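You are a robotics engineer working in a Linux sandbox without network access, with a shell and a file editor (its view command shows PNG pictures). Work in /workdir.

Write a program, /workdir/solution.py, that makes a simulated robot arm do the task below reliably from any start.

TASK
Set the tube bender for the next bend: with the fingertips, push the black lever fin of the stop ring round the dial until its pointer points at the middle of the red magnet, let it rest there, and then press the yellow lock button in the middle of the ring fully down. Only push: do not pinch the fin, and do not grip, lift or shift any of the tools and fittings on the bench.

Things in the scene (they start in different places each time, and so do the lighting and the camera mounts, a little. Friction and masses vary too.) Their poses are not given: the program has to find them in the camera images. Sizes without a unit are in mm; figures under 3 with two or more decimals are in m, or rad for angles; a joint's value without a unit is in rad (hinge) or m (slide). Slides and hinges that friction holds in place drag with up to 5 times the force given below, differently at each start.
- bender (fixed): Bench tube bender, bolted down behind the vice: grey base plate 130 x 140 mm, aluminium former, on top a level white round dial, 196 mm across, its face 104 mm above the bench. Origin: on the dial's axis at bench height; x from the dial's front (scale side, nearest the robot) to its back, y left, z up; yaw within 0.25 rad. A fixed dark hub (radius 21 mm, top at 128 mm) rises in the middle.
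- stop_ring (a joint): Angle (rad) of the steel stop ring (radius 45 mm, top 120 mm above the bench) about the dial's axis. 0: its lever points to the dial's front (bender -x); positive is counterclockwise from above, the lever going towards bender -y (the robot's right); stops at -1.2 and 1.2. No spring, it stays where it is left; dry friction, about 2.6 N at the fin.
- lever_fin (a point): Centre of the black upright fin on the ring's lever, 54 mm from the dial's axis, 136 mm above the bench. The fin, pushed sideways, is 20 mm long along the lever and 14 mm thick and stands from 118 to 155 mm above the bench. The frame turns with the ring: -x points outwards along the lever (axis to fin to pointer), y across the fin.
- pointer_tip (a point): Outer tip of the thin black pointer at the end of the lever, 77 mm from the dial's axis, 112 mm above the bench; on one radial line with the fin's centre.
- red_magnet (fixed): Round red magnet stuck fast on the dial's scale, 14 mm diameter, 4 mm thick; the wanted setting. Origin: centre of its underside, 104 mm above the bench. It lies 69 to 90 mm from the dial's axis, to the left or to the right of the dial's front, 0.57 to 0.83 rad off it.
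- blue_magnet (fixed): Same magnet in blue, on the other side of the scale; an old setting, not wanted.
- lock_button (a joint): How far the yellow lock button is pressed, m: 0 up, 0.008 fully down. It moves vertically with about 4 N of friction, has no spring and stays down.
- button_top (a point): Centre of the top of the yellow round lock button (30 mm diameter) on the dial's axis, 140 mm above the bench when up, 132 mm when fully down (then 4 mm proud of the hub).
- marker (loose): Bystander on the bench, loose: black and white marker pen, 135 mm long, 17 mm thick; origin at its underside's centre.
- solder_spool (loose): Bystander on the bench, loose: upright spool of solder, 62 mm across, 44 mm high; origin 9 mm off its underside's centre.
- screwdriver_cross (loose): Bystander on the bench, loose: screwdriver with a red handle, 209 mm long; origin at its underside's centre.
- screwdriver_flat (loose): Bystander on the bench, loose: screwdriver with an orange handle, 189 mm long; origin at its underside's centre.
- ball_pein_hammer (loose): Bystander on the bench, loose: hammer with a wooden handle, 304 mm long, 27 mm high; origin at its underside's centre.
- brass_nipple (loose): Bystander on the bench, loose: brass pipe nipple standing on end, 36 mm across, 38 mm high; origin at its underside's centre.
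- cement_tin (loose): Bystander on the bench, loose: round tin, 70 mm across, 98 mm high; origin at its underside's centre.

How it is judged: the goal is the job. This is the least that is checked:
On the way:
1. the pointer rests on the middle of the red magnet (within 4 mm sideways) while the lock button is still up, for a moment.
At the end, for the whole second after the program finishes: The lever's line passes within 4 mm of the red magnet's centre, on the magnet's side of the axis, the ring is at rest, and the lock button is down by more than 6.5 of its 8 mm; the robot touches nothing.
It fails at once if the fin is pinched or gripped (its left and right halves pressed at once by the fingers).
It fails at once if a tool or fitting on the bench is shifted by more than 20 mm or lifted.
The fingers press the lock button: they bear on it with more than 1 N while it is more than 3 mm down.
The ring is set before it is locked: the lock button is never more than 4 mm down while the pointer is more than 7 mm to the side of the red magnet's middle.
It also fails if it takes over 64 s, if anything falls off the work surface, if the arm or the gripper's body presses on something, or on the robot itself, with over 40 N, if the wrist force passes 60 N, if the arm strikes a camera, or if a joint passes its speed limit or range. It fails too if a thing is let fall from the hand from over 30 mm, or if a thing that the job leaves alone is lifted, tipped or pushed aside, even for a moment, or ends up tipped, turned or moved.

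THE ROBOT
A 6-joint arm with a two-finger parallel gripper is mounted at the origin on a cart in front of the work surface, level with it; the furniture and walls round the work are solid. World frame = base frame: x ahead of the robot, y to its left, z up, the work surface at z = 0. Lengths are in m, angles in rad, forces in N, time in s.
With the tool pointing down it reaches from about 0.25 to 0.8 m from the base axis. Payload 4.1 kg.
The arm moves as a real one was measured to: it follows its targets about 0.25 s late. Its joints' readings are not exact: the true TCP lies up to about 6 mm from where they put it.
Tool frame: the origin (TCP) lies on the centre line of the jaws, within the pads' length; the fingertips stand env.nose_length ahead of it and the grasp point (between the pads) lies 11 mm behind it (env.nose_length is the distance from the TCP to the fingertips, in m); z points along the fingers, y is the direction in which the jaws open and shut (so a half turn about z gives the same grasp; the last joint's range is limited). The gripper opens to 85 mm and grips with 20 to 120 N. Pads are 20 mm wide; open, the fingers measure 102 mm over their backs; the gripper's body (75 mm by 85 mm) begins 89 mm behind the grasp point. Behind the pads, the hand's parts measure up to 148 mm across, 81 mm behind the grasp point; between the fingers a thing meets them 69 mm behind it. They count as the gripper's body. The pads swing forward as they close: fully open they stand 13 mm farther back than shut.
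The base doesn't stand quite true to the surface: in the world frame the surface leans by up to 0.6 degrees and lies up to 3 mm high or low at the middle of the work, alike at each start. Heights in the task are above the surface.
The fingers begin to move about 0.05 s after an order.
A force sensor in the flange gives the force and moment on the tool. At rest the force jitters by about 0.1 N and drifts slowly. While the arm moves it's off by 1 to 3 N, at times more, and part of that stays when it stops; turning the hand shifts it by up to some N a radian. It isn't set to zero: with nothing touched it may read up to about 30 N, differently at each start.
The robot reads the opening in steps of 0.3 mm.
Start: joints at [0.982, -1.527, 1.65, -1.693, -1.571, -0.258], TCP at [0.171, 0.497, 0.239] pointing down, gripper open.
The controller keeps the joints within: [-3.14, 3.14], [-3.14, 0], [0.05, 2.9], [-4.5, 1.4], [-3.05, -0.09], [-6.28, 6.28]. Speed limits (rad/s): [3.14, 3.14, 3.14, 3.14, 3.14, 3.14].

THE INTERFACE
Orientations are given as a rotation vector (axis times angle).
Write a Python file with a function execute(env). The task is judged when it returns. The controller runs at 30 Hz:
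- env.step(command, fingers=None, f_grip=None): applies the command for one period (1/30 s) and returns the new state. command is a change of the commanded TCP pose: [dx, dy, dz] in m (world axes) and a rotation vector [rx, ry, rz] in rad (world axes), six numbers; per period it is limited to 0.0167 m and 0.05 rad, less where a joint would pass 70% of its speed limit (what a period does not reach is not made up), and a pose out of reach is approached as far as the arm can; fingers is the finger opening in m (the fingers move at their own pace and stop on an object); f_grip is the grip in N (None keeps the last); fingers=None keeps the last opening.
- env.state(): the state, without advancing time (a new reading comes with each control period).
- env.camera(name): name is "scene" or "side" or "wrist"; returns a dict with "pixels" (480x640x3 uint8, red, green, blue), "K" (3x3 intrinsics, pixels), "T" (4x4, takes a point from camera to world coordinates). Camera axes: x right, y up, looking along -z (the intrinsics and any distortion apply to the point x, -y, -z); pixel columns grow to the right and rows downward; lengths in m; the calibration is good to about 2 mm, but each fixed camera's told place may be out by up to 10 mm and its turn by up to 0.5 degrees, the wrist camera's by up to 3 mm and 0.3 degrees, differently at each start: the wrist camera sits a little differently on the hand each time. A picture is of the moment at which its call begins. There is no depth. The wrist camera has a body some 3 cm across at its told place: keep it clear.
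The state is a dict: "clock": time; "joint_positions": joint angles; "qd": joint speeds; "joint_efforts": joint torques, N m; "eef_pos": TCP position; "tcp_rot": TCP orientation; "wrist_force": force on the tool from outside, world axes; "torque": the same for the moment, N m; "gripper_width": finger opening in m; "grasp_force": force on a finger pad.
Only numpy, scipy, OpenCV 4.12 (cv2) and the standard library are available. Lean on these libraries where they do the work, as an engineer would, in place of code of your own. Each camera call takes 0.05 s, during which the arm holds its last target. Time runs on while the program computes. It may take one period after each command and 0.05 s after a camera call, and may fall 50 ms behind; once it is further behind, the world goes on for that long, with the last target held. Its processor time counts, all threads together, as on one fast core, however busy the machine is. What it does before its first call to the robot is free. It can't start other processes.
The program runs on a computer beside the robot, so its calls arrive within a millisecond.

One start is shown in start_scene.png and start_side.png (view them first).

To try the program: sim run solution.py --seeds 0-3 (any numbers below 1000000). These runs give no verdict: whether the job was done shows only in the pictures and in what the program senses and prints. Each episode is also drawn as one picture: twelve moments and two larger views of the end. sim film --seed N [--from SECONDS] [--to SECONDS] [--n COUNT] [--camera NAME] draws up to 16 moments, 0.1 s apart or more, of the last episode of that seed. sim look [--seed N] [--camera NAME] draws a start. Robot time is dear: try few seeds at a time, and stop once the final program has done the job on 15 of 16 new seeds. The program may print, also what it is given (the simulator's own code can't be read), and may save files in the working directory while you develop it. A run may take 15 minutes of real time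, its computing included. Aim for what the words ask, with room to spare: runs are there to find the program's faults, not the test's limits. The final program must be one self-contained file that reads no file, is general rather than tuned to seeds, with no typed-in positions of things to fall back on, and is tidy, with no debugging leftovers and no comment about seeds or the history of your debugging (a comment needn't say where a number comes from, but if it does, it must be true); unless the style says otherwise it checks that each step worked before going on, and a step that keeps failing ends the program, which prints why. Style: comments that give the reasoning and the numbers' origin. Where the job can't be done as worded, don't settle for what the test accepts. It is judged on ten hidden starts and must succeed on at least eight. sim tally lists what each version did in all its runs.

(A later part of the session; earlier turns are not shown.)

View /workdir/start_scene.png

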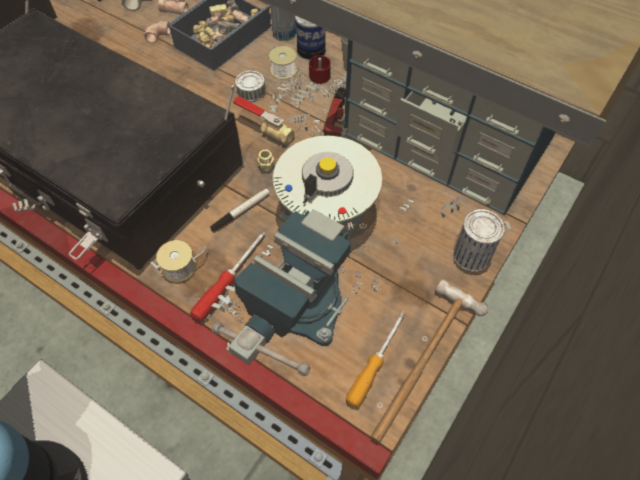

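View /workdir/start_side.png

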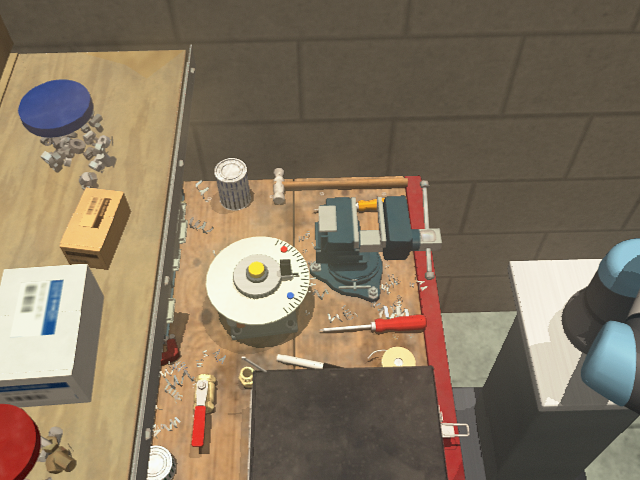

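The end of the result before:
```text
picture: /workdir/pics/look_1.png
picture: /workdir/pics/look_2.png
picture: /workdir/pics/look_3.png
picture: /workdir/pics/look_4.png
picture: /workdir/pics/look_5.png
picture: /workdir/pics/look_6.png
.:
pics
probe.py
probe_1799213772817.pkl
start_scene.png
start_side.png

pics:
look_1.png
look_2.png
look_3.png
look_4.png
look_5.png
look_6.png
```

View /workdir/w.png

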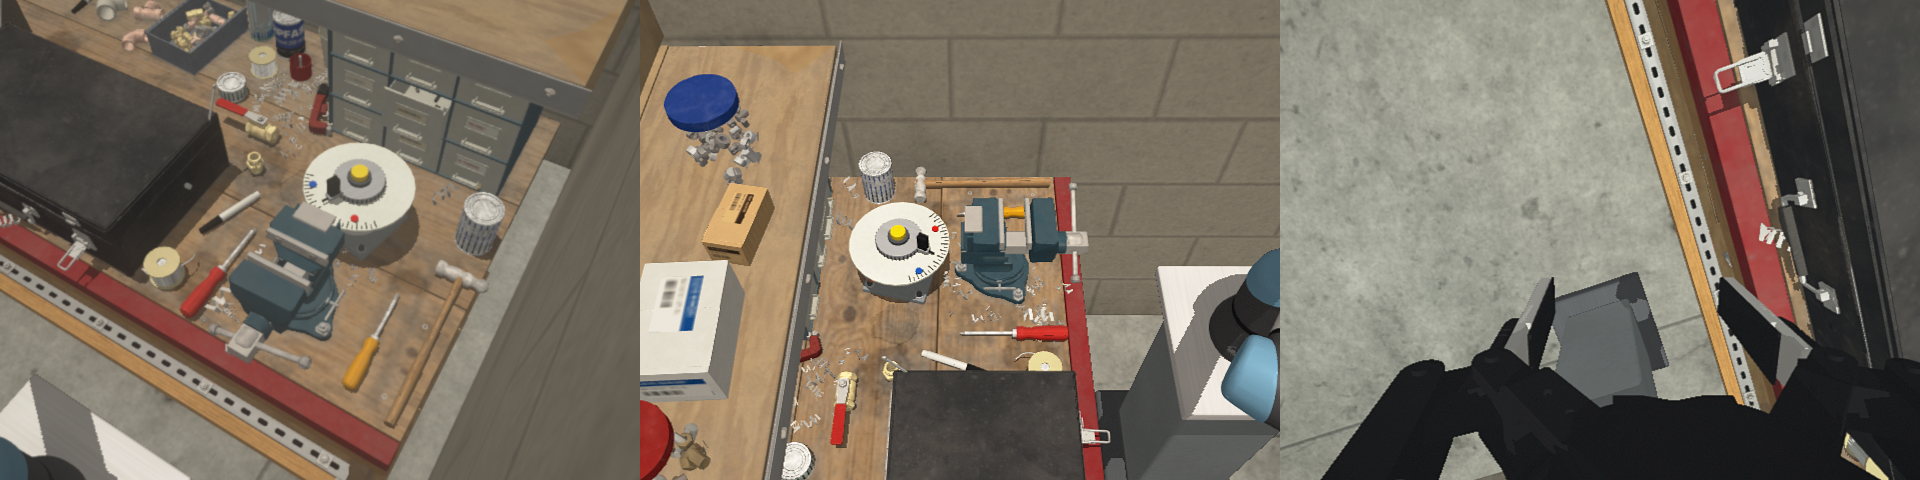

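```bash
cd /workdir; python3 -c "
import cv2,numpy as np
im=[cv2.imread(f'pics/look_{i}.png') for i in range(1,7)]
print(im[0].shape)
cv2.imwrite('w.png',np.vstack([np.hstack(im[:3]),np.hstack(im[3:])]) if im[0].shape[1]<700 else np.vstack(im))
"
```

View /workdir/w.png

```text
(480, 640, 3)
```

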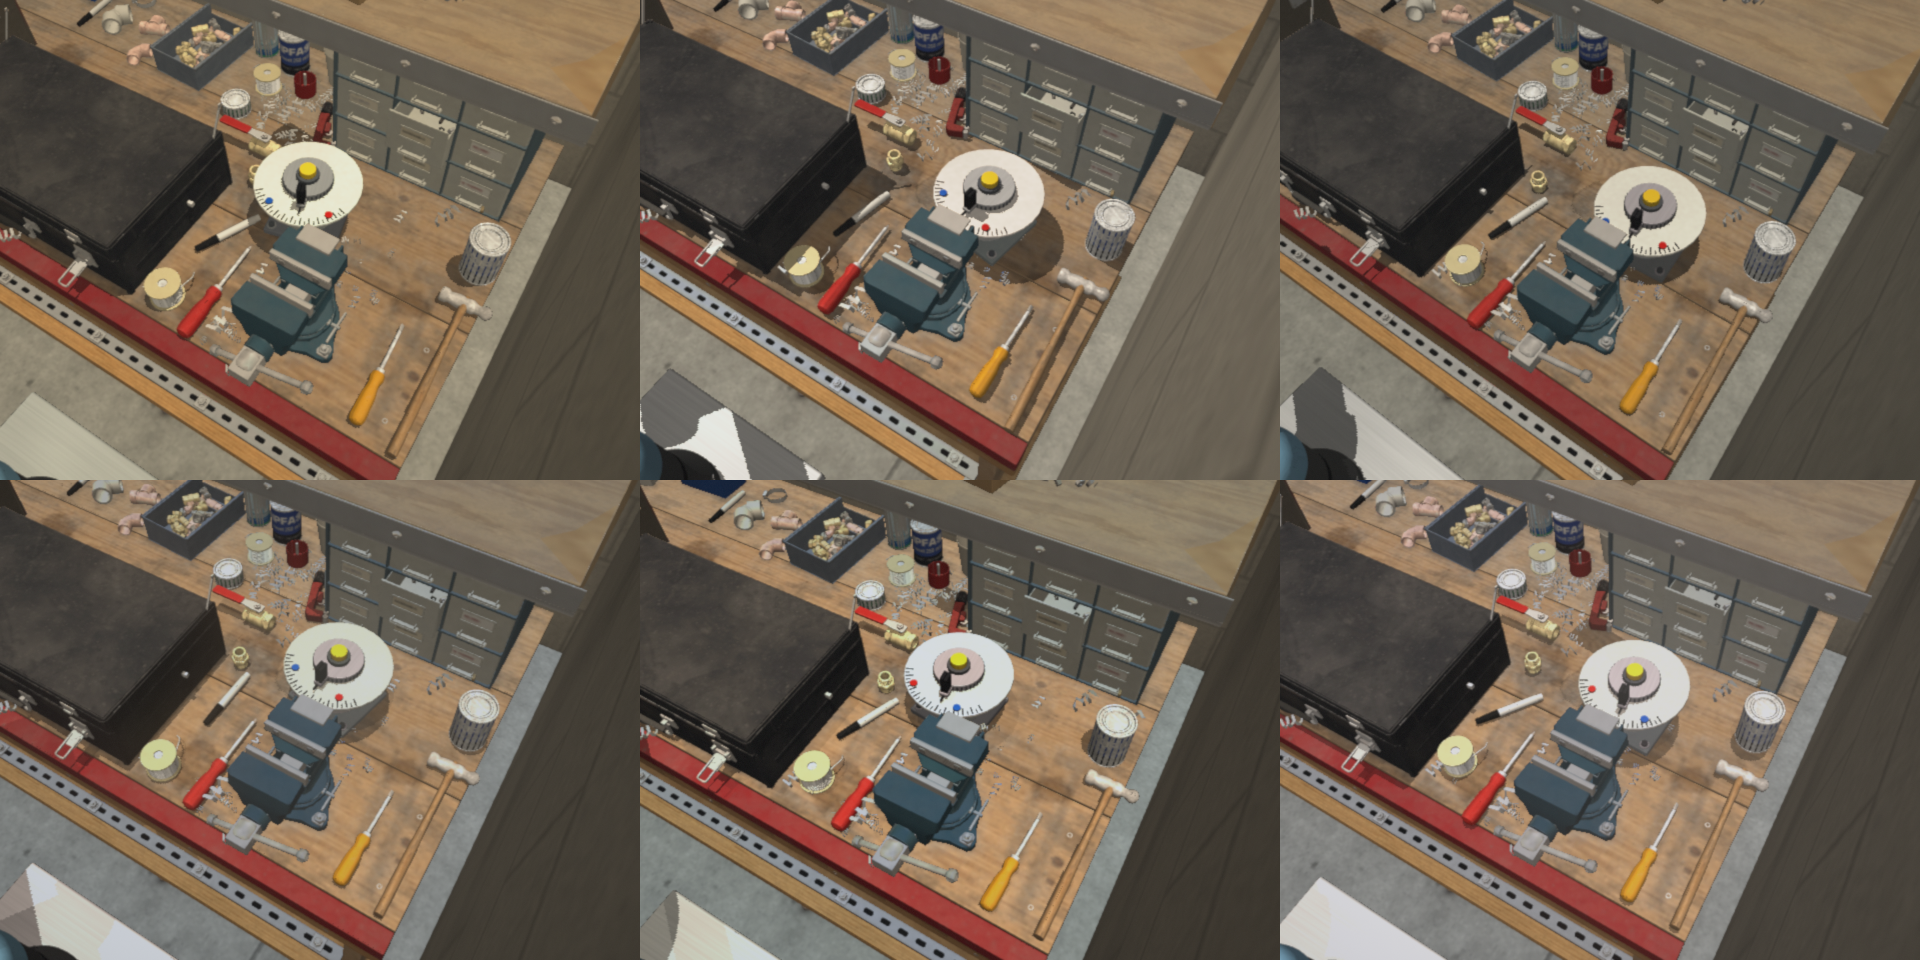

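```bash
cd /workdir; cat > tri.py <<'E'
import pickle,glob,numpy as np,cv2
s,d=pickle.load(open(sorted(glob.glob('probe_*.pkl'))[0],'rb'))
def ray(c,u,v):
    K,T=c['K'],c['T']; r=T[:3,:3]@np.array([(u-K[0,2])/K[0,0],-(v-K[1,2])/K[1,1],-1]); return T[:3,3],r/np.linalg.norm(r)
def tri(a,b):
    A=0;B=0;R=[ray(d['scene'],*a),ray(d['side'],*b)]
    for o,r in R:
        P=np.eye(3)-np.outer(r,r);A=A+P;B=B+P@o
    p=np.linalg.solve(A,B); return p.round(3),[np.linalg.norm(np.cross(p-o,r)).round(4) for o,r in R]
print('button',tri((360,172),(258,232)))
print('red',tri((354,218),(295,229)))
print('anvil',tri((315,216),(333,218)))
print('shelf corner',tri((588,90),(198,42)))
print('box corner',tri((213,118),(254,372)))
print('box corner2',tri((88,230),(435,372)))
print('tin',tri((484,208),(235,162)))
from scipy.spatial.transform import Rotation as R
Rt=R.from_rotvec(s['tcp_rot']).as_matrix();print(Rt.round(3))
T=d['wrist']['T'];print(Rt.T@(T[:3,3]-s['eef_pos']),(Rt.T@T[:3,:3]).round(3))
cv2.imwrite('w.png',np.hstack([cv2.resize(d[n]['pixels'][:,:,::-1],None,fx=1.5,fy=1.5) for n in ['scene','side']]))
E
python3 tri.py
```

```text
button (array([ 0.674, -0.145,  0.128]), [np.float64(0.0063), np.float64(0.0063)])
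red (array([ 0.605, -0.172,  0.097]), [np.float64(0.005), np.float64(0.005)])
anvil (array([ 0.53 , -0.143,  0.173]), [np.float64(0.0046), np.float64(0.0046)])
shelf corner (array([ 0.785, -0.429,  0.347]), [np.float64(0.0055), np.float64(0.0055)])
box corner (array([0.658, 0.148, 0.135]), [np.float64(0.0004), np.float64(0.0004)])
box corner2 (array([0.356, 0.158, 0.155]), [np.float64(0.0071), np.float64(0.0071)])
tin (array([ 0.738, -0.354,  0.088]), [np.float64(0.0049), np.float64(0.0049)])
[[ 0.325  0.946 -0.   ]
 [ 0.946 -0.325 -0.   ]
 [-0.    -0.    -1.   ]]
[ 0.06789909 -0.01665958 -0.18125426] [[ 0.001  0.974  0.227]
 [ 1.    -0.001 -0.001]
 [-0.001  0.227 -0.974]]
```

```bash
cd /workdir; cat >> tri.py <<'E'
def plane(c,a,b):
    o,r1=ray(c,*a);_,r2=ray(c,*b);n=np.cross(r1,r2);n/=np.linalg.norm(n);return n,n@o
n1,d1=plane(d['scene'],(375,0),(588,90));n2,d2=plane(d['side'],(198,45),(150,470))
for y in(-0.4,-0.1,0.1):print(np.linalg.solve([n1,n2,[0,1,0]],[d1,d2,y]))
E
python3 tri.py | tail -3
```

View /workdir/w.png

```text
[ 0.77503876 -0.4         0.36464548]
[ 0.75271424 -0.1         0.41198457]
[0.73783123 0.1        0.44354397]
```

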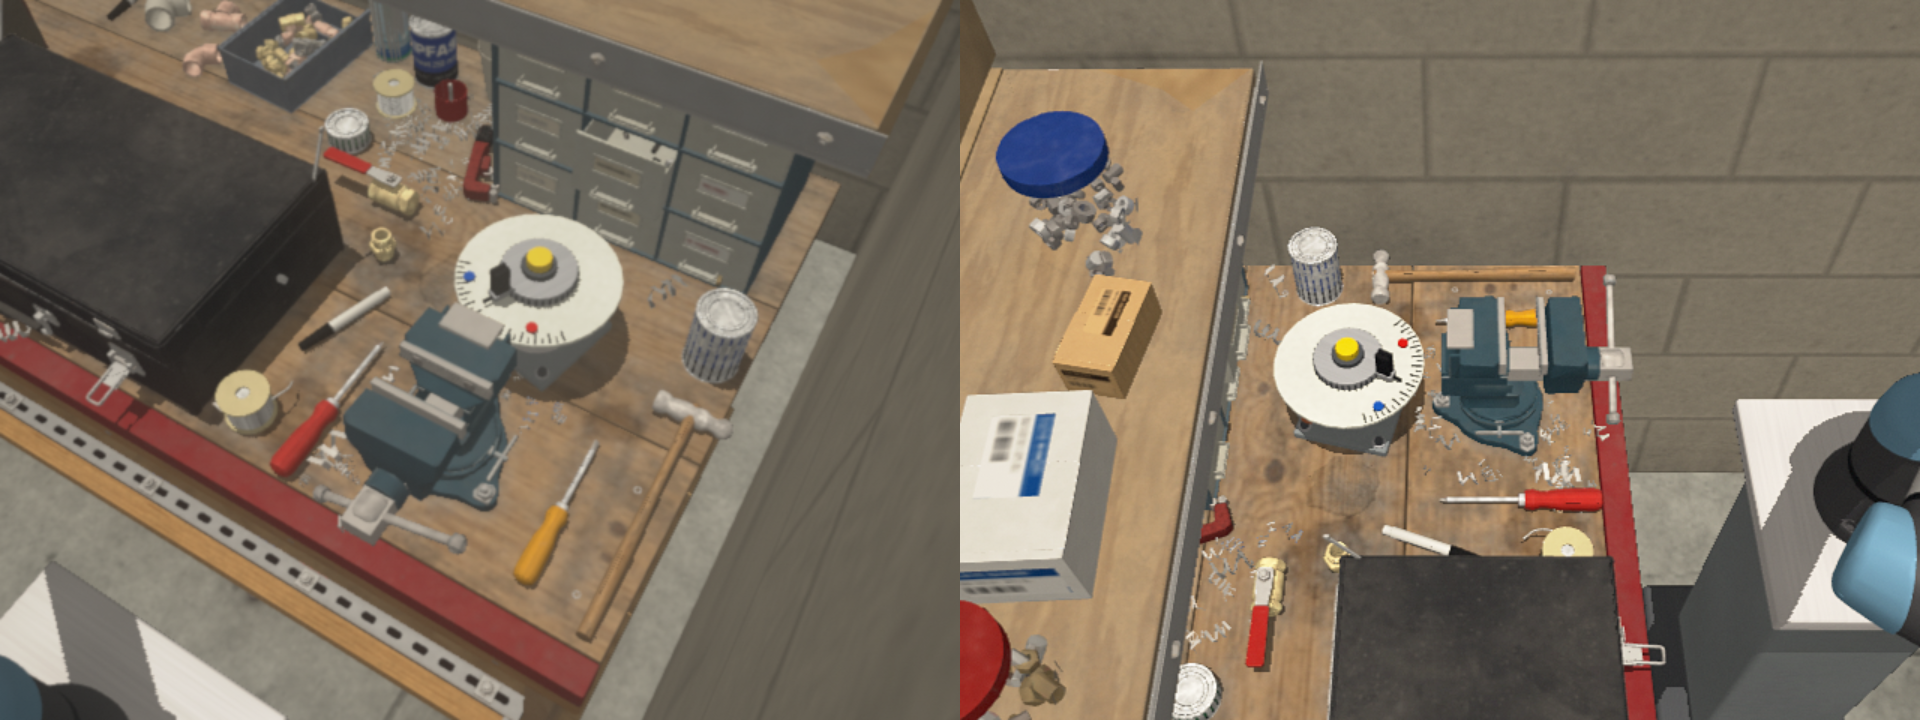

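```bash
cd /workdir; mkdir -p data; cat > survey.py <<'E'
import numpy as np, cv2, pickle, time
from scipy.spatial.transform import Rotation as Rot
def down(h):
    c,s=np.cos(h),np.sin(h); return Rot.from_matrix([[c,s,0],[s,-c,0],[0,0,-1]])
def proj(c,P):
    q=(np.atleast_2d(P)-c['T'][:3,3])@c['T'][:3,:3]*[1,-1,-1]; q=q@c['K'].T; return q[:,:2]/q[:,2:]
def back(c,uv,z):
    uv=np.atleast_2d(uv);r=(np.c_[uv,np.ones(len(uv))]@np.linalg.inv(c['K']).T*[1,-1,-1])@c['T'][:3,:3].T;o=c['T'][:3,3];return o+r*((z-o[2])/r[:,2:])
def coarse(c):
    hsv=cv2.cvtColor(c['pixels'],cv2.COLOR_RGB2HSV)
    n,l,st,ce=cv2.connectedComponentsWithStats(cv2.inRange(hsv,(20,150,110),(36,255,255)))
    best=(0,None)
    a=np.linspace(0,6.28,48)
    for i in range(1,n):
        if st[i,4]<60: continue
        p=back(c,ce[i],.138)[0]
        uv=proj(c,np.c_[p[0]+.07*np.cos(a),p[1]+.07*np.sin(a),a*0+.104]).round().astype(int).clip(0,[639,479])
        h=hsv[uv[:,1],uv[:,0]];sc=np.mean((h[:,1]<60)&(h[:,2]>140))
        if sc>best[0]:best=(sc,p)
    return best
def execute(env):
    s=env.state();P=[s['eef_pos'].copy(),Rot.from_rotvec(s['tcp_rot'])];log=[];F=[]
    def go(p,h,v=.3):
        p0,R0=P;dr=(down(h)*R0.inv()).as_rotvec();dp=np.array(p)-p0
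        n=int(max(np.linalg.norm(dp)/v,np.linalg.norm(dr)/.9,.3)*1.5*30)+1
        u=np.linspace(0,1,n+1);u=np.diff(3*u*u-2*u**3)
        for k in u: F.append(env.step(np.r_[dp,dr]*k,fingers=0,f_grip=60))
        P[:]=np.array(p),down(h)
    def snap():
        for _ in range(20): F.append(env.step(np.zeros(6)))
        s=env.state();log.append((s,{n:env.camera(n) for n in('wrist','scene','side')}));print(s['clock'],(s['eef_pos']-P[0]).round(4),s['joint_positions'].round(2),s['wrist_force'].round(1),s['gripper_width'])
    a=[coarse(env.camera(n)) for n in('scene','side')];print(a)
    c=(a[0][1]+a[1][1])/2
    go([.25,.45,.30],1.4);go([.5,.1,.30],2.6)
    go([c[0]-.04,c[1],.26],np.pi);snap()
    go([c[0]-.04,c[1],.20],np.pi);snap()
    go([c[0],c[1],.19],np.pi);snap()
    for t in(.7,-.7):
        go([c[0]-.054*np.cos(t),c[1]-.054*np.sin(t),.19],np.pi+t);snap()
    pickle.dump((log,F),open('data/survey_%d.pkl'%(c[0]*1e4),'wb'))
E
sim run survey.py --seeds 0,5; ls data pics
python3 -c "
import pickle,cv2,glob,numpy as np
for k,f in enumerate(sorted(glob.glob('data/survey*'))):
  log,F=pickle.load(open(f,'rb'))
  im=[d['wrist']['pixels'] for s,d in log]+[log[2][1]['side']['pixels']]
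  cv2.imwrite(f'w{k}.png',np.vstack([np.hstack(im[:3]),np.hstack(im[3:])])[:,:,::-1])
"
```

View /workdir/w0.png

View /workdir/w1.png

```text
seed 0: ran (14.12 s)
  peaks (forces smoothed over 0.04 s; joint_speed as a share of its limit): {'wrist_N': 1.14, 'joint_speed': 0.46}
  printed:
    [(np.float64(0.9583333333333334), array([ 0.67349179, -0.1486206 ,  0.138     ])), (np.float64(0.9375), array([ 0.66861798, -0.13206171,  0.138     ]))]
    4.9 [-0.0001  0.0001  0.    ] [-0.43 -1.23  1.24 -1.58 -1.57 -3.57] [  0.7   8.9 -25.3] 0.0
    6.1833 [0.     0.     0.0002] [-0.43 -1.22  1.38 -1.73 -1.57 -3.57] [  1.2   9.  -25.3] 0.0
    7.4667 [-0.0001 -0.      0.    ] [-0.4  -1.12  1.26 -1.71 -1.57 -3.54] [  1.2   8.4 -25.5] 0.0
    9.4833 [ 0.  0. -0.] [-0.48 -1.2   1.38 -1.75 -1.57 -4.32] [  3.    5.2 -24.9] 0.0
    12.6667 [-0. -0.  0.] [-0.38 -1.24  1.43 -1.76 -1.57 -2.82] [  1.4  12.6 -25.1] 0.0
seed 5: ran (13.82 s)
  peaks (forces smoothed over 0.04 s; joint_speed as a share of its limit): {'wrist_N': 1.14, 'joint_speed': 0.46}
  printed:
    [(np.float64(0.9583333333333334), array([ 0.67896791, -0.06146733,  0.138     ])), (np.float64(0.9583333333333334), array([ 0.67937934, -0.05922512,  0.138     ]))]
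    4.6 [-0.0001  0.0002  0.    ] [-0.3  -1.25  1.26 -1.58 -1.57 -3.45] [  2.5 -21.2  -2.6] 0.0
    5.8833 [0.     0.     0.0002] [-0.3  -1.23  1.39 -1.73 -1.57 -3.45] [  3.  -21.9  -3.3] 0.0
    7.1667 [-0.0001  0.      0.    ] [-0.29 -1.13  1.28 -1.72 -1.57 -3.43] [  1.9 -21.2  -3.6] 0.0
    9.1833 [ 0.  0. -0.] [-0.36 -1.22  1.41 -1.75 -1.57 -4.2 ] [  3.9 -22.   -3.2] 0.0
    12.3667 [-0. -0.  0.] [-0.25 -1.24  1.43 -1.76 -1.57 -2.69] [  2.1 -20.   -3.6] 0.0
seed 0 drawn, picture: /workdir/pics/film_3_0.png
seed 5 drawn, picture: /workdir/pics/film_3_5.png
2 run
data:
survey_6710.pkl
survey_6791.pkl

pics:
film_3_0.png
film_3_5.png
look_1.png
look_2.png
look_3.png
look_4.png
look_5.png
look_6.png
```

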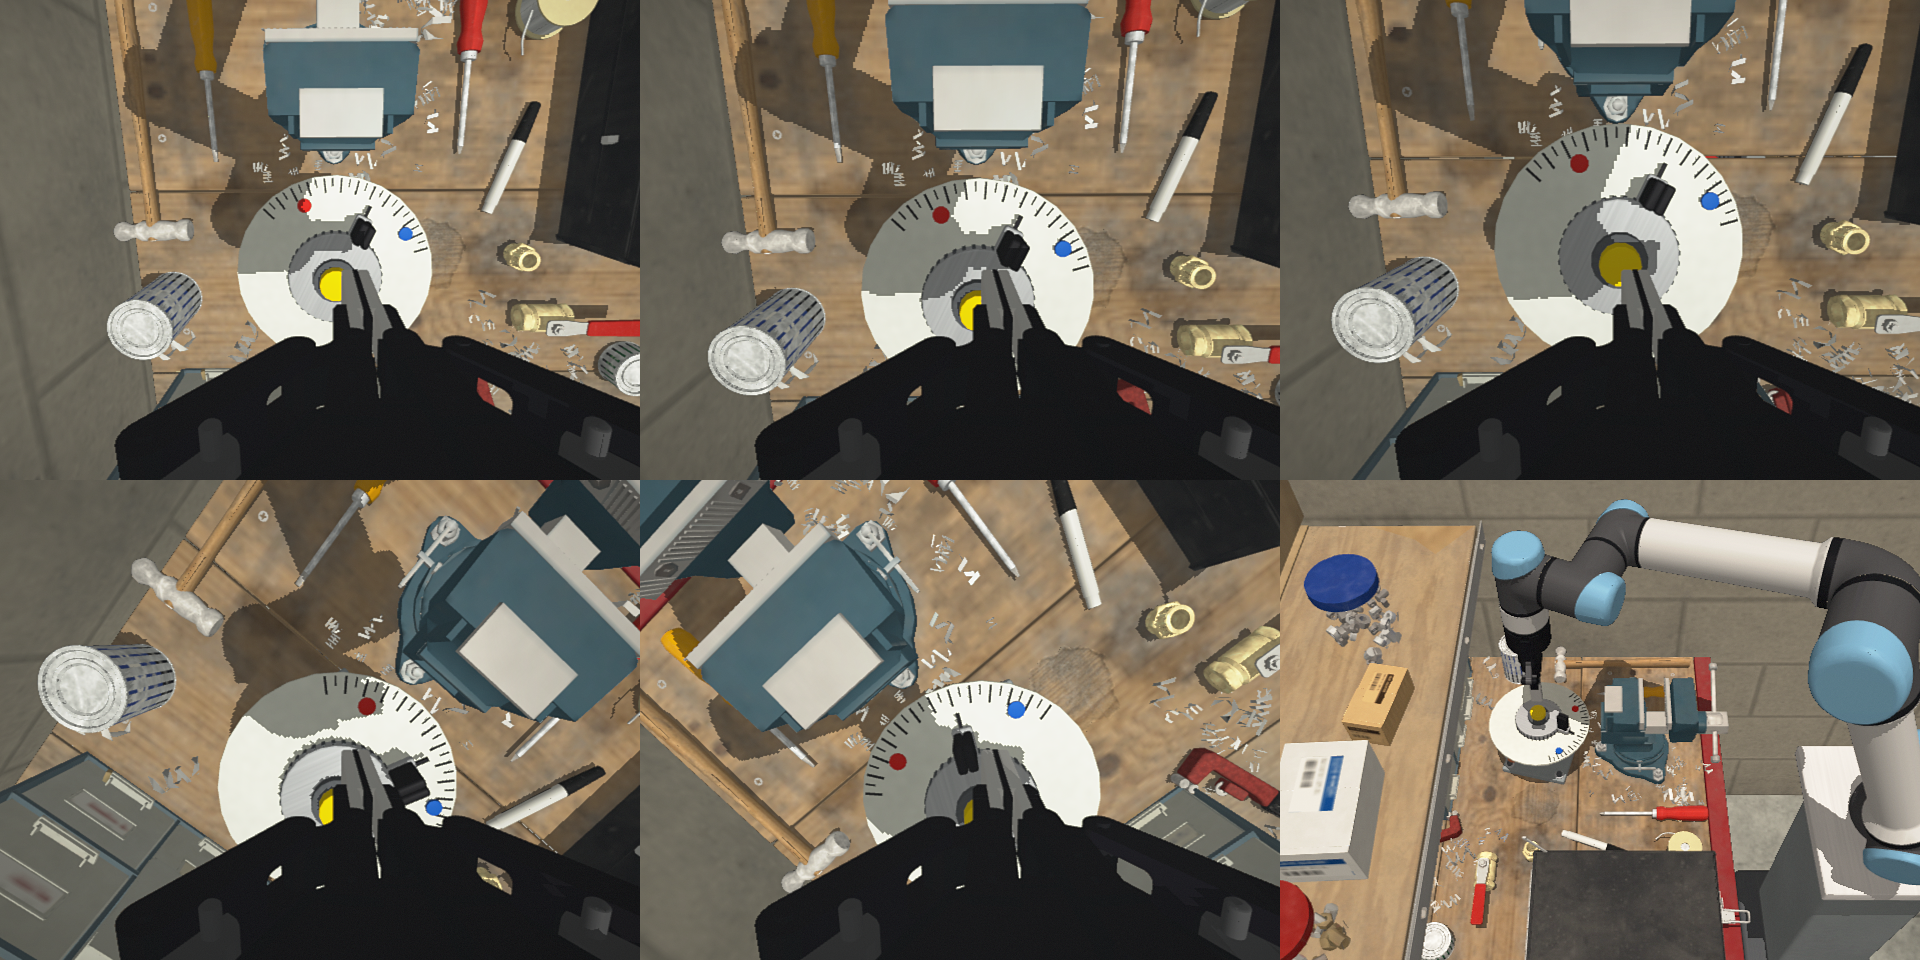

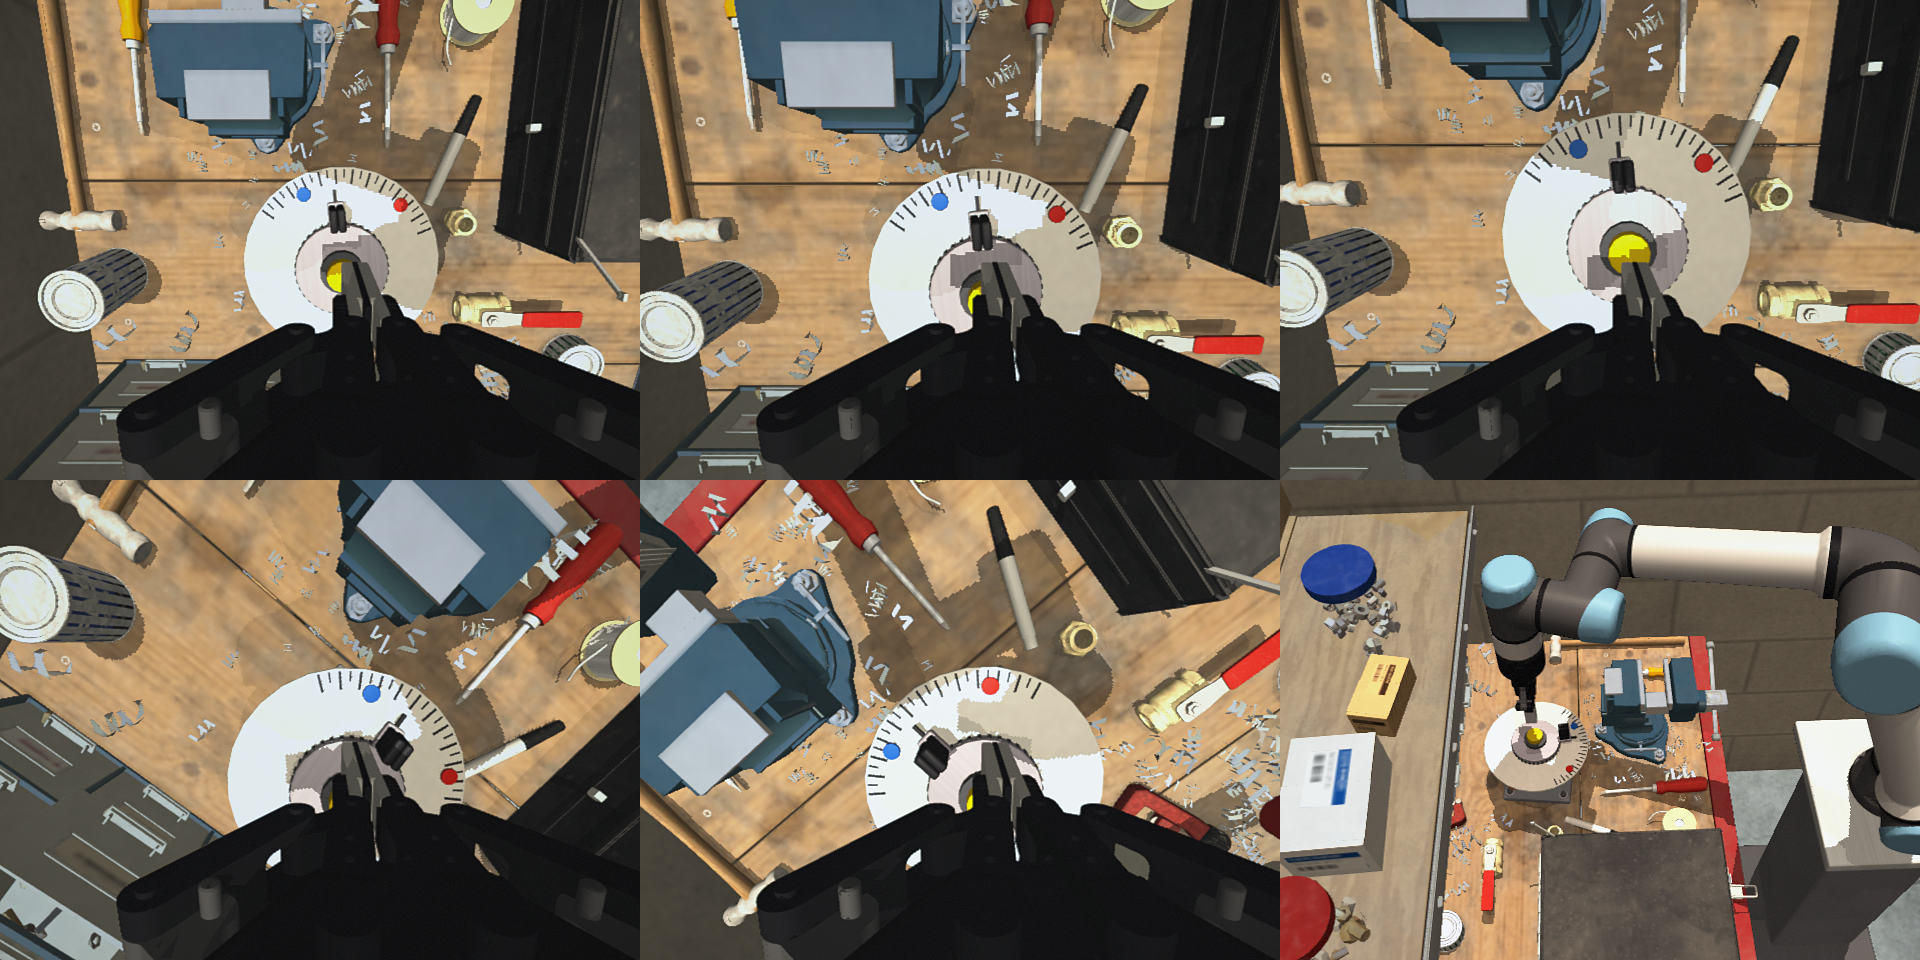

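```bash
cd /workdir; python3 -c "
import pickle,cv2,glob,numpy as np
from survey import *
o=[]
for k,f in enumerate(sorted(glob.glob('data/survey*'))):
  log,F=pickle.load(open(f,'rb'))
  r=[]
  for i,y in ((2,100),(4,170)):
    s,d=log[i];c=d['wrist'];im=cv2.resize(c['pixels'][y:y+220,200:500],None,fx=3,fy=3,interpolation=cv2.INTER_CUBIC)
    R=Rot.from_rotvec(s['tcp_rot'])
    for p in [(a,b,.008) for a in(-.01,.01) for b in(-.0085,.0085)]:
      uv=(proj(c,s['eef_pos']+R.apply(p))[0]-[200,y]+.5)*3-.5
      cv2.circle(im,tuple(uv.round().astype(int)),2,(0,255,0),-1)
    print(R.inv().apply(c['T'][:3,3]-s['eef_pos']))
    r.append(im)
  o.append(np.hstack(r))
cv2.imwrite('w.png',np.vstack(o)[:,:,::-1])
"
```

View /workdir/w.png

```text
[ 0.06789817 -0.01665572 -0.18124874]
[ 0.06789935 -0.01665718 -0.18125117]
[ 0.06790311 -0.01665986 -0.18125097]
[ 0.06790168 -0.01665589 -0.18124952]
```

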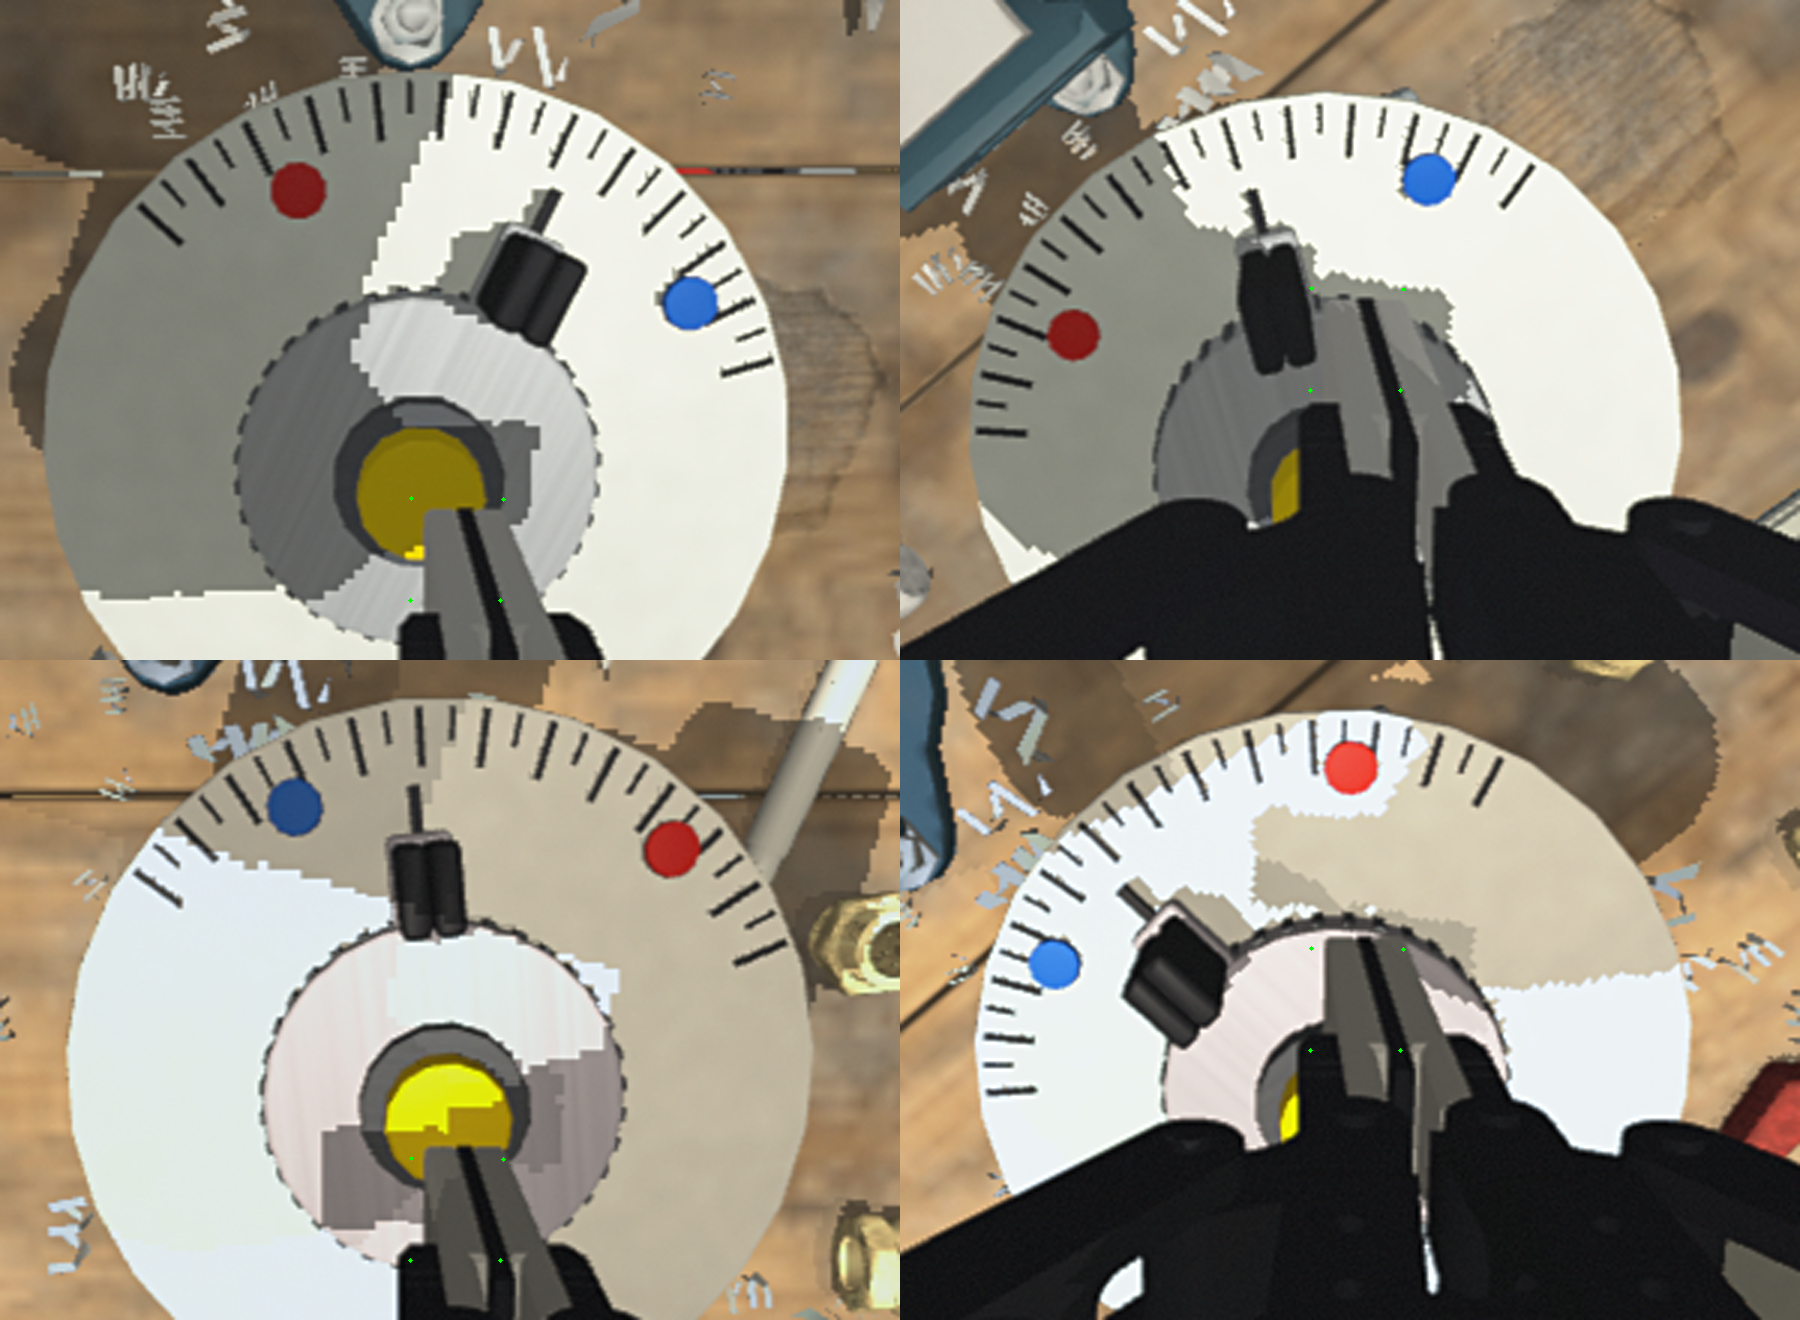

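```bash
cd /workdir; cat > solution.py <<'E'
"""Set the tube bender's stop ring to the red magnet, then press the lock button.

The fixed cameras only find the dial roughly. Everything after that is measured
with the wrist camera, pointer against magnet within one picture, so that the
errors of the arm and of the camera's mount cancel. The fingers stay shut all
the time, so they cannot pinch the fin. Units: m, rad, N, s. Angles about the
dial's axis are world headings, counterclockwise from +x.
"""
from collections import namedtuple

import cv2
import numpy as np
from scipy.ndimage import gaussian_filter1d
from scipy.optimize import least_squares
from scipy.spatial.transform import Rotation

# The bender, from the task's description. Heights are above the dial's face.
FACE_HEIGHT = 0.104            # the face itself, above the bench
DIAL_RADIUS = 0.098
FRONT = np.pi                  # the scale faces the robot ...
LEVER_RANGE = 1.45             # ... stops at 1.2 rad, plus 0.25 rad of yaw
FIN_RADIUS = 0.054
FIN_HALF_THICKNESS = 0.007
POINTER_Z = 0.008
MAGNET_RADIUS = 0.007
MAGNET_Z = 0.003               # its outline: mostly the top edge, 4 mm up
BUTTON_Z = 0.036
BUTTON_TRAVEL = 0.008

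# The hand and its paths. Heights are the fingertips', above the dial's face.
DT = 1 / 30
SETTLE = 0.5                   # twice the arm's lag
FINGER_THICKNESS = 0.0085      # (102 mm over the backs - 85 mm opening) / 2
GRIP = 100                     # squeezed together, the fingers make a stiff pusher
TRAVEL_Z = 0.17                # about 90 mm over the vice, the tallest thing on the way
HOVER_Z = 0.075                # 24 mm over the fin's top
PUSH_Z = 0.032                 # the fin's mid height, 16 mm over the ring
SIDE_GAP = 0.010               # room beside the fin; the camera's mount may be 4 mm out
STOP_SHORT = 0.006             # so the blind part of a push ends this far short

# Sideways error of the pointer at the magnet; the task allows 4 mm.
AIM = 0.0005
ACCEPT = 0.0015

# Forces. Friction may reach 13 N at the fin and 20 N at the button.
BUMP_FORCE = 10                # well over the 1 to 3 N that moving alone shows
JAM_FORCE = 28
SEATED_FORCE = 26
ATTEMPTS = 3


class Failure(Exception):
    """A step did not work; the message says why."""


# ---------------------------------------------------------------- vision

def polar(centre, radius, angle, dz=0.0):
    """World points on a level plane dz above centre; radius and angle broadcast."""
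    x, y = radius * np.cos(angle), radius * np.sin(angle)
    return centre + np.stack([x, y, np.full_like(x, dz)], axis=-1)


def sample(shot, image, points):
    """Values of image, which is aligned with shot, at a 2D array of world points."""
    local = (points - shot["T"][:3, 3]) @ shot["T"][:3, :3] * [1, -1, -1]
    pixel = local @ shot["K"].T
    pixel = (pixel[..., :2] / pixel[..., 2:]).astype(np.float32)
    return cv2.remap(image, pixel, None, cv2.INTER_LINEAR)


def pixel_to_plane(shot, pixel, z):
    """Where a pixel's ray meets the level plane at height z."""
    ray = shot["T"][:3, :3] @ (np.linalg.solve(shot["K"], [*pixel, 1]) * [1, -1, -1])
    eye = shot["T"][:3, 3]
    return eye + ray * (z - eye[2]) / ray[2]


def top_view(shot, image, centre, half_size, pitch):
    """A level square round centre, seen from above, and its pixels' world points."""
    axis = np.arange(-half_size, half_size + pitch / 2, pitch)
    x, y = np.meshgrid(axis, axis)
    points = centre + np.stack([x, y, np.zeros_like(x)], axis=-1)
    return sample(shot, image, points), points


def find_dial_roughly(env):
    """Centre of the dial's face from the fixed cameras: a yellow spot ringed with white."""
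    found = []
    ring = np.linspace(0, 2 * np.pi, 48, endpoint=False)[None]
    for name in ("scene", "side"):
        shot = env.camera(name)
        hsv = cv2.cvtColor(shot["pixels"], cv2.COLOR_RGB2HSV)
        yellow = cv2.inRange(hsv, (18, 140, 90), (38, 255, 255))
        white = cv2.inRange(hsv, (0, 0, 110), (180, 70, 255))
        _, _, stats, spots = cv2.connectedComponentsWithStats(yellow)
        candidates = []
        for area, spot in zip(stats[1:, cv2.CC_STAT_AREA], spots[1:]):
            if area >= 60:     # the button covers about 200 pixels
                centre = pixel_to_plane(shot, spot, FACE_HEIGHT + BUTTON_Z) - [0, 0, BUTTON_Z]
                candidates.append((sample(shot, white, polar(centre, 0.07, ring)).mean() / 255, centre))
        if candidates:
            found.append(max(candidates, key=lambda c: c[0]))
    found = [(share, centre) for share, centre in found if share > 0.6]
    if not found:
        raise Failure("neither fixed camera shows the dial")
    # Each camera may be about 20 mm out. Further apart than that allows, trust the better.
    best = max(found, key=lambda c: c[0])[1]
    return np.mean([c for _, c in found if np.linalg.norm(c - best) < 0.04], axis=0)


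def fit_circle(shot, image, centre, radius, windows, min_drop):
    """Fit a level circle at which image falls, outwards, by at least min_drop per mm.

    Each pass seeks the edge within one of the windows round the last circle.
    Returns the centre, the radius and the share of the outline seen on the circle.
    """
    angles = np.linspace(0, 2 * np.pi, 180, endpoint=False)
    pitch = 0.0002
    for window in windows:
        radii = radius + np.arange(-window, window, pitch)
        points = polar(centre, radii[None], angles[:, None])
        drop = -gaussian_filter1d(sample(shot, image, points), 2, axis=1, order=1) * 0.001 / pitch
        edge = points[np.arange(len(angles)), drop.argmax(axis=1), :2][drop.max(axis=1) > min_drop]
        if len(edge) < 20:
            return centre, radius, 0.0
        fit = least_squares(lambda p: np.linalg.norm(edge - p[:2], axis=1) - p[2],
                            [*centre[:2], radius], loss="cauchy", f_scale=0.0004, x_scale=0.001)
        centre, radius = np.array([*fit.x[:2], centre[2]]), fit.x[2]
    return centre, radius, np.sum(np.abs(fit.fun) < 0.0007) / len(angles)


def find_dial(shot, guess):
    """Centre of the dial's face from its rim; the rim's known size gives the height."""
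    # Blue tells the white dial from the wooden bench best, in light and in shadow.
    blue = shot["pixels"][..., 2].astype(np.float32)

    # First a template of the rim, bright inside and dark outside, within 30 mm of the guess.
    pitch, band = 0.001, 0.006
    half = DIAL_RADIUS + band
    view, points = top_view(shot, blue, guess, half + 0.03, pitch)
    n = round(half / pitch)
    outside = np.hypot(*np.mgrid[-n:n + 1, -n:n + 1]) * pitch - DIAL_RADIUS
    template = (-np.sign(outside) * (np.abs(outside) < band)).astype(np.float32)
    template[template < 0] *= (template > 0).sum() / (template < 0).sum()
    col, row = cv2.minMaxLoc(cv2.matchTemplate(view, template, cv2.TM_CCORR))[3]

    centre, radius, seen = fit_circle(shot, blue, points[row + n, col + n], DIAL_RADIUS,
                                      (0.007, 0.003, 0.002), min_drop=8)
    if seen < 0.3 or abs(radius / DIAL_RADIUS - 1) > 0.08:
        raise Failure("the wrist camera does not show the dial's rim")
    eye = shot["T"][:3, 3]
    return eye + (centre - eye) * DIAL_RADIUS / radius


def find_magnet(shot, centre):
    """Angle and distance of the red magnet about the dial's axis."""
    r, g, b = np.moveaxis(shot["pixels"].astype(np.float32), 2, 0)
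    redness = (r - np.maximum(g, b)) / (r + 30)     # a ratio, so shadows matter little
    pitch = 0.0005
    view, points = top_view(shot, redness, centre + [0, 0, MAGNET_Z], DIAL_RADIUS, pitch)
    distance = np.linalg.norm(points[..., :2] - centre[:2], axis=-1)
    red = (view > 0.4) & (distance > 0.058) & (distance < DIAL_RADIUS - 0.001)
    if red.sum() * pitch ** 2 < 0.25 * np.pi * MAGNET_RADIUS ** 2:
        raise Failure("the wrist camera does not show the red magnet")
    # The outline, unlike the centroid, stays true when the pointer covers a part.
    middle, radius, seen = fit_circle(shot, redness, np.median(points[red], axis=0), MAGNET_RADIUS,
                                      (0.004, 0.002), min_drop=0.1)
    if seen < 0.35 or abs(radius - MAGNET_RADIUS) > 0.0015:
        raise Failure("the red spot on the dial has not the magnet's shape")
    dx, dy = (middle - centre)[:2]
    return np.arctan2(dy, dx) % (2 * np.pi), np.hypot(dx, dy)


def find_pointer(shot, centre):
    """Angle of the lever: the one thin dark line between the fin and the scale's ticks."""
    value = shot["pixels"].max(axis=2).astype(np.float32)     # both magnets are bright in this
    step = 0.001
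    angles = FRONT + np.arange(-LEVER_RANGE - 0.1, LEVER_RANGE + 0.1, step)
    radii = np.linspace(0.069, 0.075, 9)
    profile = sample(shot, value, polar(centre, radii[:, None], angles[None], POINTER_Z)).mean(axis=0)
    profile = gaussian_filter1d(profile, 3)
    reach = round(0.003 / radii.mean() / step)                # just past the pointer's sides
    beside = np.minimum(profile[:-2 * reach], profile[2 * reach:])
    contrast = (beside + 10) / (profile[reach:-reach] + 10)
    # Only where the black fin stands on the same radius: shadows cast thin lines too.
    fin = sample(shot, value, polar(centre, np.linspace(0.048, 0.060, 7)[:, None],
                                    angles[None, reach:-reach], BUTTON_Z))
    contrast[np.median(fin, axis=0) > 90] = 0
    if contrast.max() < 1.3:
        raise Failure("the wrist camera does not show the pointer")
    i = contrast.argmax() + reach
    # The middle of its two edges, which unequal backgrounds do not shift.
    slope = np.gradient(profile)
    left = i - reach + slope[i - reach:i].argmin()
    right = i + slope[i:i + reach].argmax()
    return (angles[left] + angles[right]) / 2


class Dial(namedtuple("Dial", "centre lever magnet magnet_distance")):
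    """One reading of the dial."""

    @property
    def turn(self):
        """Angle the ring has still to turn."""
        return self.magnet - self.lever

    @property
    def miss(self):
        """The same as a signed distance at the magnet."""
        return self.turn * self.magnet_distance


def read_dial(shot, guess):
    centre = find_dial(shot, guess)
    return Dial(centre, find_pointer(shot, centre), *find_magnet(shot, centre))


# ---------------------------------------------------------------- motion

class Hand:
    """The shut hand, pointing down. Its pose is [x, y, z of the fingertips, heading].

    The heading is that of the tool's x axis, the side that carries the camera.
    """

    def __init__(self, env):
        self.env = env
        self.state = env.state()
        x_axis = Rotation.from_rotvec(self.state["tcp_rot"]).apply([1, 0, 0])
        self.pose = np.array([*self.tip, np.arctan2(x_axis[1], x_axis[0])])
        self.bias = np.array(self.state["wrist_force"])

    @property
    def tip(self):
        """The fingertips as measured; self.pose is where they are ordered to be."""
        return self.state["eef_pos"] - np.array([0, 0, self.env.nose_length])

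    @property
    def force(self):
        return self.state["wrist_force"] - self.bias

    def step(self, pose):
        dx, dy, dz, turn = pose - self.pose
        self.state = self.env.step([dx, dy, dz, 0, 0, turn], fingers=0.0, f_grip=GRIP)
        self.pose = np.array(pose)

    def wait(self, seconds=SETTLE):
        for _ in range(round(seconds / DT)):
            self.step(self.pose)

    def tare(self):
        """Zero the force; the hand must be at rest and touch nothing."""
        readings = []
        for _ in range(4):
            self.step(self.pose)
            readings.append(self.state["wrist_force"])
        self.bias = np.mean(readings, axis=0)

    def follow(self, path, seconds, max_force=np.inf):
        """Follow path(0..1) with a smooth start and stop. On too much force, back out."""
        done = [self.pose]
        for t in np.linspace(0, 1, int(np.ceil(max(seconds, 0.3) / DT)) + 1)[1:]:
            self.step(path(t * t * (3 - 2 * t)))
            done.append(self.pose)
            force = np.linalg.norm(self.force)
            if force > max_force:
                for pose in done[:-20:-1]:     # more than the arm lags behind
                    self.step(pose)
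                raise Failure(f"the hand met {force:.0f} N on its way")

    def move(self, pose, speed=0.12, max_force=np.inf):
        """Straight move. The peak is 1.5 times the mean speed, within the limits per period."""
        start, change = self.pose, pose - self.pose
        seconds = max(np.linalg.norm(change[:3]) / speed, abs(change[3]) / 0.7)
        self.follow(lambda u: start + u * change, seconds, max_force)

    def move_to_height(self, z, **options):
        self.move(np.array([*self.pose[:2], z, self.pose[3]]), **options)

    def look(self, guess):
        """Let the arm come to rest and read the dial."""
        for tries_left in reversed(range(ATTEMPTS)):
            self.wait()
            try:
                return read_dial(self.env.camera("wrist"), guess)
            except Failure:
                if not tries_left:
                    raise


# ---------------------------------------------------------------- the job

def over_button(centre, height):
    """With the camera towards the robot: over the scale, and away from the shelf behind."""
    return np.array([*(centre + [0, 0, height]), FRONT])


def beside_fin(centre, lever, side, gap, height):
    """Pose with one finger's back flat to the fin, gap from it, to turn it in direction side."""
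    offset = -side * (FIN_HALF_THICKNESS + FINGER_THICKNESS + gap)
    tip = polar(polar(centre, FIN_RADIUS, lever, height), offset, lever + np.pi / 2)
    return np.array([*tip, lever])


def push_fin(hand, dial):
    """Come down beside the fin, push it round to the magnet, let go and rise."""
    side = np.sign(dial.turn)
    hand.move(beside_fin(dial.centre, dial.lever, side, SIDE_GAP, HOVER_Z))
    dial = hand.look(dial.centre)      # afresh, as the arm's error changes with its pose
    centre = dial.centre
    hand.move(beside_fin(centre, dial.lever, side, SIDE_GAP, HOVER_Z))
    hand.tare()

    def at(lever, gap=0.0):
        return beside_fin(centre, lever, side, gap, PUSH_Z)

    def sweep(start, end):
        hand.follow(lambda u: at(start + u * (end - start)), abs(end - start) / 0.25, JAM_FORCE)
        return end

    try:
        hand.move(at(dial.lever, SIDE_GAP), speed=0.03, max_force=BUMP_FORCE)
        angle = dial.lever - side * STOP_SHORT / FIN_RADIUS
        hand.move(at(angle), speed=0.02, max_force=JAM_FORCE)
        angle = sweep(angle, angle + dial.turn)
        # A push cannot be taken back from this side, so close in by a part of what is left.
        for _ in range(10):
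            dial = hand.look(centre)
            print(f"pushing: {side * dial.miss * 1000:.1f} mm to go")
            if side * dial.miss < AIM:
                break
            angle = sweep(angle, angle + 0.8 * dial.turn)
        hand.move(at(angle, SIDE_GAP), speed=0.03)
    finally:
        hand.move_to_height(centre[2] + HOVER_Z, speed=0.08)


def set_ring(hand, dial):
    """Push until the pointer, left alone, rests on the magnet's middle."""
    for _ in range(ATTEMPTS):
        if abs(dial.miss) < ACCEPT:
            break
        try:
            push_fin(hand, dial)
        except Failure as failure:
            print(f"push broken off: {failure}")
        dial = hand.look(dial.centre)
    if abs(dial.miss) >= ACCEPT:
        raise Failure(f"the pointer stays {dial.miss * 1000:.1f} mm off the magnet; not locking")
    print(f"ring set: the pointer rests {dial.miss * 1000:.1f} mm off the magnet's middle")
    return dial


def press_button(hand, centre):
    """Press until the button resists with more than its friction can: that is its stop."""
    top = centre[2] + BUTTON_Z
    hand.move(over_button(centre, BUTTON_Z + 0.006), speed=0.04)
    hand.wait()
    hand.tare()
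    try:
        while hand.force[2] < SEATED_FORCE:
            if hand.tip[2] < top - BUTTON_TRAVEL - 0.008:
                raise Failure("the fingers found no stop where the button should bottom out")
            hand.step(hand.pose - [0, 0, 0.003 * DT, 0])
    finally:
        hand.move_to_height(centre[2] + HOVER_Z, speed=0.06)


def set_bender(env):
    centre = find_dial_roughly(env)
    hand = Hand(env)
    hand.move_to_height(centre[2] + TRAVEL_Z)
    hand.move(over_button(centre, TRAVEL_Z), speed=0.25)
    hand.move(over_button(centre, HOVER_Z + 0.01))
    dial = set_ring(hand, hand.look(centre))

    hand.move(over_button(dial.centre, HOVER_Z))
    dial = hand.look(dial.centre)
    press_button(hand, dial.centre)
    dial = hand.look(dial.centre)
    print(f"locked: the pointer is {dial.miss * 1000:.1f} mm off the magnet's middle")


def execute(env):
    try:
        set_bender(env)
    except Failure as failure:
        print(f"stopped: {failure}")
E
cat > off.py <<'E'
import pickle,glob,time,numpy as np,solution as S
for f in sorted(glob.glob('data/survey*')):
    log,F=pickle.load(open(f,'rb'))
    class E:
        def camera(s,n): return log[2][1][n]
    g=S.find_dial_roughly(E());print(f,g)
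    for s,d in log:
        t=time.time()
        try: D=S.read_dial(d['wrist'],g);print((D.centre*1e3).round(1),round(D.lever,3),round(D.magnet,3),round(D.magnet_distance,4),round(D.miss*1e3,2),round(time.time()-t,3))
        except S.Failure as e: print(e)
E
python3 off.py
```

```text
data/survey_6710.pkl [ 0.66903577 -0.14055881  0.104     ]
[ 675.9 -144.7   98.7] 2.699 3.547 0.0757 64.14 0.044
[ 675.9 -144.4   98.9] 2.696 3.546 0.0757 64.36 0.039
[ 675.8 -144.5   99.1] 2.7 3.546 0.0758 64.14 0.039
[ 674.6 -143.4   98.9] 2.69 3.544 0.0756 64.64 0.039
[ 676.2 -145.8   99.1] 2.704 3.546 0.0756 63.64 0.038
data/survey_6791.pkl [ 0.67757891 -0.0597337   0.104     ]
[676.1 -58.2  96.7] 3.245 2.402 0.084 -70.84 0.038
[676.  -58.2  97. ] 3.245 2.401 0.084 -70.95 0.04
[675.9 -58.1  97.2] 3.246 2.403 0.084 -70.9 0.041
[675.7 -59.6  97.2] 3.242 2.4 0.0842 -70.91 0.042
[677.5 -57.3  97.4] 3.248 2.403 0.084 -70.99 0.041
```

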